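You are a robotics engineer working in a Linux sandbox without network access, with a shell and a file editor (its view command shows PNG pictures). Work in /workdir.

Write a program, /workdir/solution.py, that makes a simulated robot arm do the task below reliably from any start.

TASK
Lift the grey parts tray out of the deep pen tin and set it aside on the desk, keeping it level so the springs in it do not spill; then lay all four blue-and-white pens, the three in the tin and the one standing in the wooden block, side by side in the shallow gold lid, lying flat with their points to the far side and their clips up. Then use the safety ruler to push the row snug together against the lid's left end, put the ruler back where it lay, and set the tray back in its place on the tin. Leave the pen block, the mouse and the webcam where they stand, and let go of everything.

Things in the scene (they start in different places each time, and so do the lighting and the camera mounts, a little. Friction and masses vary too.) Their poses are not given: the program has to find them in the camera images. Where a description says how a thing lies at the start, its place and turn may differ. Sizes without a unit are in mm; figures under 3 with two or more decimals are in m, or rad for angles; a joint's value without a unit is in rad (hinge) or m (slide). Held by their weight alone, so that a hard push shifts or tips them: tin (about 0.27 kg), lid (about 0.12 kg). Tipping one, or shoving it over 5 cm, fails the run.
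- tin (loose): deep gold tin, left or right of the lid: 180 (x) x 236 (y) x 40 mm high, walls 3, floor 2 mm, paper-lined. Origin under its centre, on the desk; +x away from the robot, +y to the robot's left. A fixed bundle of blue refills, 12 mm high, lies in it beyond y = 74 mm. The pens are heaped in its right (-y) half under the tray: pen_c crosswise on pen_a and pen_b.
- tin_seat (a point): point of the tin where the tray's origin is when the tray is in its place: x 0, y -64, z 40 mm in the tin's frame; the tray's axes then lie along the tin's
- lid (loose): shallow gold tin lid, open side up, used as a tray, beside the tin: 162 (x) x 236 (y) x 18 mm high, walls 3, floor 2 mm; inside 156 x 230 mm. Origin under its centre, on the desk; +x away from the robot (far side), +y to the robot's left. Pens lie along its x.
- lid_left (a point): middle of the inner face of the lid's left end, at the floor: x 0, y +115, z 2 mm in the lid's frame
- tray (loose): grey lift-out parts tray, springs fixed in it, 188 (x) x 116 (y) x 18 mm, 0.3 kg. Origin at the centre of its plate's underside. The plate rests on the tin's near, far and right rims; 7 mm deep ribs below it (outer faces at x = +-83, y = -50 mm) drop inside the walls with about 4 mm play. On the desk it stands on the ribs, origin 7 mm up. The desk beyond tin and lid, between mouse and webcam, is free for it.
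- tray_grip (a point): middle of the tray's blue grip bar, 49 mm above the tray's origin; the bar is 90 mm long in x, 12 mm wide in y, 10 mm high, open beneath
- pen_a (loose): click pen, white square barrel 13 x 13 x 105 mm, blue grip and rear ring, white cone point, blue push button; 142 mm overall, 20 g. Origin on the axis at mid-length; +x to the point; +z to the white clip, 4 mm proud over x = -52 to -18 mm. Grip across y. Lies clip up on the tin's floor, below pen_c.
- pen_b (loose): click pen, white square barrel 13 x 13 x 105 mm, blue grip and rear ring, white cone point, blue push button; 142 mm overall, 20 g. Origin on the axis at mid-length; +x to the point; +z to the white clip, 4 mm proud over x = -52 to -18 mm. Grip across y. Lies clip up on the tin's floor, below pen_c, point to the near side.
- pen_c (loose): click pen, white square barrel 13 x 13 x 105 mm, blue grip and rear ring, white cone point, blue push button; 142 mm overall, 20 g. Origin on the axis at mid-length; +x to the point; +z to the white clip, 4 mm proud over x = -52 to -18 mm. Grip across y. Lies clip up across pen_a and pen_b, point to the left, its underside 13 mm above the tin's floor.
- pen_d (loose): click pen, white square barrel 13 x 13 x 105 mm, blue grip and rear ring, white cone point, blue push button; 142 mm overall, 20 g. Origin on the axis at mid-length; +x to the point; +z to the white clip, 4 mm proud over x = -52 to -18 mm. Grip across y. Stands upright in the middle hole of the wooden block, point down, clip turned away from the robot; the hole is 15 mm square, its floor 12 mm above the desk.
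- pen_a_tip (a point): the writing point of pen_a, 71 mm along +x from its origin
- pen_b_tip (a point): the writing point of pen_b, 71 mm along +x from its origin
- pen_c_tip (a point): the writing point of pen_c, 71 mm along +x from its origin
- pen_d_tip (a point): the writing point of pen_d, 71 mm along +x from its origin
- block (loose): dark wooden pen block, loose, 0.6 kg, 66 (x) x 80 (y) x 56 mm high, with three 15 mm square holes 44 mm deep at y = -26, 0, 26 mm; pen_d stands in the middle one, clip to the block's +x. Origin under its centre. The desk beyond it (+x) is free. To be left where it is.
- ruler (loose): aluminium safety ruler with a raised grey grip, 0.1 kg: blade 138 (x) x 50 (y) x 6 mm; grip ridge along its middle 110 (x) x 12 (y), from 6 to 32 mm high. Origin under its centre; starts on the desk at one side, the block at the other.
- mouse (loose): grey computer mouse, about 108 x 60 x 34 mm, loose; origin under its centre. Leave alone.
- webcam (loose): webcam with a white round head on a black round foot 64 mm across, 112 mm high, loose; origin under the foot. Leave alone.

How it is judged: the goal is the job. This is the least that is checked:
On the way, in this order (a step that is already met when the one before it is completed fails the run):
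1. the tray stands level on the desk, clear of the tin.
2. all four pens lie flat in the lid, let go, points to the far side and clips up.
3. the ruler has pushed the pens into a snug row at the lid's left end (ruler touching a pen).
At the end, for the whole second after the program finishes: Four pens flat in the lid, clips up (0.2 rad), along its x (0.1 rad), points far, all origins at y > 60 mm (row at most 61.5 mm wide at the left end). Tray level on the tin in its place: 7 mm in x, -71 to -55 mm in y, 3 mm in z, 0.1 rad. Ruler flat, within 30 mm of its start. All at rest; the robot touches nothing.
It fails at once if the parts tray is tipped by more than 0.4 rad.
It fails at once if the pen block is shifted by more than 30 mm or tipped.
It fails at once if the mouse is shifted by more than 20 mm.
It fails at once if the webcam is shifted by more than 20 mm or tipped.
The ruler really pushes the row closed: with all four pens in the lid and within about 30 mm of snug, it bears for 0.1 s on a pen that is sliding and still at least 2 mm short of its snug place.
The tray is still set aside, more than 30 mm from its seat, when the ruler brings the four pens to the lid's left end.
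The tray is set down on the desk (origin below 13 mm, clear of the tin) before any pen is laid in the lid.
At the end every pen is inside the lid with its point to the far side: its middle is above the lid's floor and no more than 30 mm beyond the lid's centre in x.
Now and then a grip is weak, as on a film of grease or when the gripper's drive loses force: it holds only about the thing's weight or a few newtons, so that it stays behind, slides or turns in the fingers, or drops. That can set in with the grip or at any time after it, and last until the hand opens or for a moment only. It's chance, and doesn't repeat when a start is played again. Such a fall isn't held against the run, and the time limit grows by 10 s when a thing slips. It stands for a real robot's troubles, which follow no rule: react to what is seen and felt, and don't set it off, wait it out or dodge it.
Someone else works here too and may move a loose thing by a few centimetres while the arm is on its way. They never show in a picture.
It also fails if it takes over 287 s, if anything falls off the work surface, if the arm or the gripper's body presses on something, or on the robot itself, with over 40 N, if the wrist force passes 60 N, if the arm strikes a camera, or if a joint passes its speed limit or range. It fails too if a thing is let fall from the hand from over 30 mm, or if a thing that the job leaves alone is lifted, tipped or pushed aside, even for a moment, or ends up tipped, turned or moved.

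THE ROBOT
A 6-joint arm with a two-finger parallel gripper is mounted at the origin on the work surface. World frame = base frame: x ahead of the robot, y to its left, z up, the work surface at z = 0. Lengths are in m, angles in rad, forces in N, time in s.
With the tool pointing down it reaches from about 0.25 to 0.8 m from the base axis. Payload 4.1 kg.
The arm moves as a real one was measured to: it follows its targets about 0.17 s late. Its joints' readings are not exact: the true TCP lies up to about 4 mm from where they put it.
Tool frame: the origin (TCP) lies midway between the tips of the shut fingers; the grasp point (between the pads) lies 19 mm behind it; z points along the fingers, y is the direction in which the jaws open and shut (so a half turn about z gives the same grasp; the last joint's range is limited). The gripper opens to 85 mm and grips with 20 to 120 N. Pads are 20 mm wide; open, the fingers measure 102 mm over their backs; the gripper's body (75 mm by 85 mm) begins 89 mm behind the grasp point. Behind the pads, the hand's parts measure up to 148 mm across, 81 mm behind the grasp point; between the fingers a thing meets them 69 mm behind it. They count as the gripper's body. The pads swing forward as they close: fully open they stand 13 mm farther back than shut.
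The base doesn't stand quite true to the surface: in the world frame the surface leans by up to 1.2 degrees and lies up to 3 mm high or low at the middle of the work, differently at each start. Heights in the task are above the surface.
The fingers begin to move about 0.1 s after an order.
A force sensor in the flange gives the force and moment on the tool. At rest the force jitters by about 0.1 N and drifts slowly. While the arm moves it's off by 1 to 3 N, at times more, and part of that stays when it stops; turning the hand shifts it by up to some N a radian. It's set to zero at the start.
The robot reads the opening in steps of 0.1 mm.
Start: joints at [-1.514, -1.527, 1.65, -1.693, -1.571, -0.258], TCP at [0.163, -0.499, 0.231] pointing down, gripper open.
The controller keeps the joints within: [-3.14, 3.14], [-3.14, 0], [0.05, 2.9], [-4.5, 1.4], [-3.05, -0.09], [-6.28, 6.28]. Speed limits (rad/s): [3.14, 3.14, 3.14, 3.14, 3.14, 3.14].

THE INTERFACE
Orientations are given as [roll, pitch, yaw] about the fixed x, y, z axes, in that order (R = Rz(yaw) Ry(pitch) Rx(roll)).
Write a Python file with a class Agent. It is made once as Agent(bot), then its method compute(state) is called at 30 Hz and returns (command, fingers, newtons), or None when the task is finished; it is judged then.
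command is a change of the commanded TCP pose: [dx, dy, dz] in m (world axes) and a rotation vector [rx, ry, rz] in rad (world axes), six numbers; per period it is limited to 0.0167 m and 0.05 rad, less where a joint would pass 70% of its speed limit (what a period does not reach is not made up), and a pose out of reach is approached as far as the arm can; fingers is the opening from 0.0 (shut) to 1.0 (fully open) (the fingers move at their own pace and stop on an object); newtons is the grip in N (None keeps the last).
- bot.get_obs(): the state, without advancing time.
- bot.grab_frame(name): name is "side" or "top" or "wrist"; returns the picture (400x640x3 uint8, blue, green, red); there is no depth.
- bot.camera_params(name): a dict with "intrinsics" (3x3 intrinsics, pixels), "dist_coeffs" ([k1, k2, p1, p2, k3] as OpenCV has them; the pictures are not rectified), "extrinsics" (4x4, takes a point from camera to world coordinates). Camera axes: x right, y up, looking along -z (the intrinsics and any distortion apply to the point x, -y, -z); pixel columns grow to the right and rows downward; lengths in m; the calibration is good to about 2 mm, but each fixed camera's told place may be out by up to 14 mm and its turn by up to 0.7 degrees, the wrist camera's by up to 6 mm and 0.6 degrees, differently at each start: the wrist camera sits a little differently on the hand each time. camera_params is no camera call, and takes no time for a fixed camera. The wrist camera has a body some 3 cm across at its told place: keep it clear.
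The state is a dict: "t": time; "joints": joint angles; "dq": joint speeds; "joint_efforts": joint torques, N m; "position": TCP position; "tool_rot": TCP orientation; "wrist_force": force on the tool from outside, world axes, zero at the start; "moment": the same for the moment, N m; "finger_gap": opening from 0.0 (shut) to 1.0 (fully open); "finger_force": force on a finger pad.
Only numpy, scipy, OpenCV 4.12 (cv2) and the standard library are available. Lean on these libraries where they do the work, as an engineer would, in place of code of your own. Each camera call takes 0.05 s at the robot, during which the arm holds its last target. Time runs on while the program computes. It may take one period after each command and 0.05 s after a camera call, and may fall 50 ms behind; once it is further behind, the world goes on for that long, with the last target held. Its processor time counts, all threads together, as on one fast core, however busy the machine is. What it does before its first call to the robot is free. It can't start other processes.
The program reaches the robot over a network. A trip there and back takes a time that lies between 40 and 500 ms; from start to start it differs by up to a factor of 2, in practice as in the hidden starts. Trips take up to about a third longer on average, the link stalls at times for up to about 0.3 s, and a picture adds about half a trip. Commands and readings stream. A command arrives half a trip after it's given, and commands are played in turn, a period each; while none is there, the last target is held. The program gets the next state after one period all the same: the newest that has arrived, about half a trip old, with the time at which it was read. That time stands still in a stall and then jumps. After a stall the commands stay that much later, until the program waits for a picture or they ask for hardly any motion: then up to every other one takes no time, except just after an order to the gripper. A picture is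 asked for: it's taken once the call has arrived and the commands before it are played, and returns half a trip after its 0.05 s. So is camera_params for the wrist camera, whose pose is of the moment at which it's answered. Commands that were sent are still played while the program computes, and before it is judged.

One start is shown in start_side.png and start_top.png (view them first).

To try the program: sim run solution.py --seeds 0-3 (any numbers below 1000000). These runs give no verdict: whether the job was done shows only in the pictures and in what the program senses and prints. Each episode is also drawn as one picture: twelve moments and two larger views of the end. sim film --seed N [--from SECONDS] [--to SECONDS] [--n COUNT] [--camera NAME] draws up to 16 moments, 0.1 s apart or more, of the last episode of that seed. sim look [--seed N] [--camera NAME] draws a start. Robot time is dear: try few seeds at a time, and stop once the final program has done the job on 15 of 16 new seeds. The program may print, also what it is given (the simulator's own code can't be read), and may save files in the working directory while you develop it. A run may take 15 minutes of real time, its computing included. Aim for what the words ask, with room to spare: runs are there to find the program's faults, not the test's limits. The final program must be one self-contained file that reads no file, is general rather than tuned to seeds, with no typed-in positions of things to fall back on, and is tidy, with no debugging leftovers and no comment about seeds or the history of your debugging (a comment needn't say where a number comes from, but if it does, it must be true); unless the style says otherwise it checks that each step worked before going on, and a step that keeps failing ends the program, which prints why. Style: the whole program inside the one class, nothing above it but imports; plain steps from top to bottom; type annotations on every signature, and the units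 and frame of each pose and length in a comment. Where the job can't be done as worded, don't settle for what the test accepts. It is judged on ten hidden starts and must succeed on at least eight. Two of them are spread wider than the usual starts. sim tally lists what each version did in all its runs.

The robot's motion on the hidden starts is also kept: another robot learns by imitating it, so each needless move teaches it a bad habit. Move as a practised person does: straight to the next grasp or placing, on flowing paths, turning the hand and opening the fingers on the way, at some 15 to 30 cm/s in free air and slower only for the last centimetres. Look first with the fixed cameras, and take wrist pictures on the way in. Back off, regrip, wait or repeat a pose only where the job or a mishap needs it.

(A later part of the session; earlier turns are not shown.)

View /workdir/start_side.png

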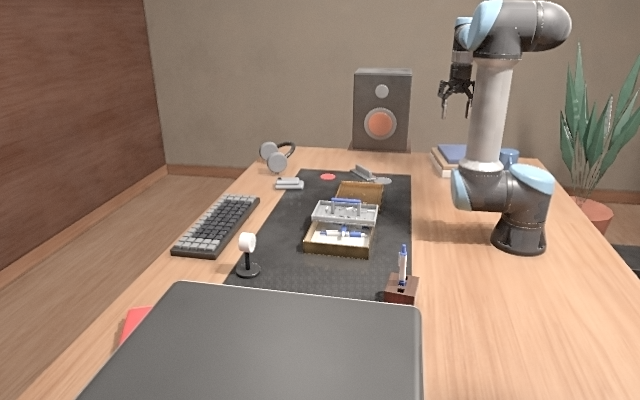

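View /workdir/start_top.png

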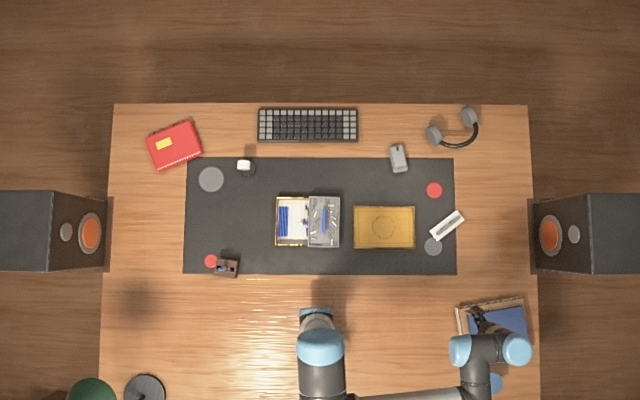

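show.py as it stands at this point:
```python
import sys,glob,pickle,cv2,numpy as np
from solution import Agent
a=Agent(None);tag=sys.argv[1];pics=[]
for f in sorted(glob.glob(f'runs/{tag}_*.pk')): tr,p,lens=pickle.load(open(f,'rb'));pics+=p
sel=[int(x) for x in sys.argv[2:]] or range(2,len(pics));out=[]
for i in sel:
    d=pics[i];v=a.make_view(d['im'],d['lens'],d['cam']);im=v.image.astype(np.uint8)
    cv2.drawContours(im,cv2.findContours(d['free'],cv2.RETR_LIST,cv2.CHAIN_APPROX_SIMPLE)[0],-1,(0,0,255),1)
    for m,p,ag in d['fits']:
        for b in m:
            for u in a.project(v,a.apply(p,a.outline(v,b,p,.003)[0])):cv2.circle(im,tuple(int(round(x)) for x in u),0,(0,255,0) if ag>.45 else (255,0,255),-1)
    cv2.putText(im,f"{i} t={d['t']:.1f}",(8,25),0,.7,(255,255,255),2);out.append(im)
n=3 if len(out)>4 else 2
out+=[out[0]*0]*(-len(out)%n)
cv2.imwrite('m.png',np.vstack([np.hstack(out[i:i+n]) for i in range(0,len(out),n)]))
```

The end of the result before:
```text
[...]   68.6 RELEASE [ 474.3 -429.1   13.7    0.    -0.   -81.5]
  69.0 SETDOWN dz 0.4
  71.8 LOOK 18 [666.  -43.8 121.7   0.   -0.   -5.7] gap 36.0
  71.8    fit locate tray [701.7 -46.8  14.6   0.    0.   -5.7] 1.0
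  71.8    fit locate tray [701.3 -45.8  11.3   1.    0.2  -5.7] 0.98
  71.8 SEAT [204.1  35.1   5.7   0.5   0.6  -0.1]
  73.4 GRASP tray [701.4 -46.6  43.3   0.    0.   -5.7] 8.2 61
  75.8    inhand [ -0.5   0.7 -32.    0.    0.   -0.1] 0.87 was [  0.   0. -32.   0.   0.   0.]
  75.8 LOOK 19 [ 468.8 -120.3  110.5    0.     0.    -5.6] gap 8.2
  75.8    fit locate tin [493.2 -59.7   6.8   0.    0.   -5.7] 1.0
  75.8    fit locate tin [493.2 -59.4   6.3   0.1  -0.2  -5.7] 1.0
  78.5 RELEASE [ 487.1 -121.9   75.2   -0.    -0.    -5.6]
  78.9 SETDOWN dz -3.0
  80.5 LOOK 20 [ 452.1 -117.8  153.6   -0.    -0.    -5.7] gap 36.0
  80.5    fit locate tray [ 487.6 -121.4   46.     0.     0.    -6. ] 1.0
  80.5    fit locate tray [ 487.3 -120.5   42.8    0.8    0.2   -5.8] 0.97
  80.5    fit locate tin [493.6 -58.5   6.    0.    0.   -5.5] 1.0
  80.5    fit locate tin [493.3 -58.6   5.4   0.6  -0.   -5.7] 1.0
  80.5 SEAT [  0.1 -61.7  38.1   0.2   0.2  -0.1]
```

View /workdir/pics/film_10_0.png

```bash
cd /workdir; python3 show.py 34172 2 4 5 8 9 12 15 16 19
```

View /workdir/m.png

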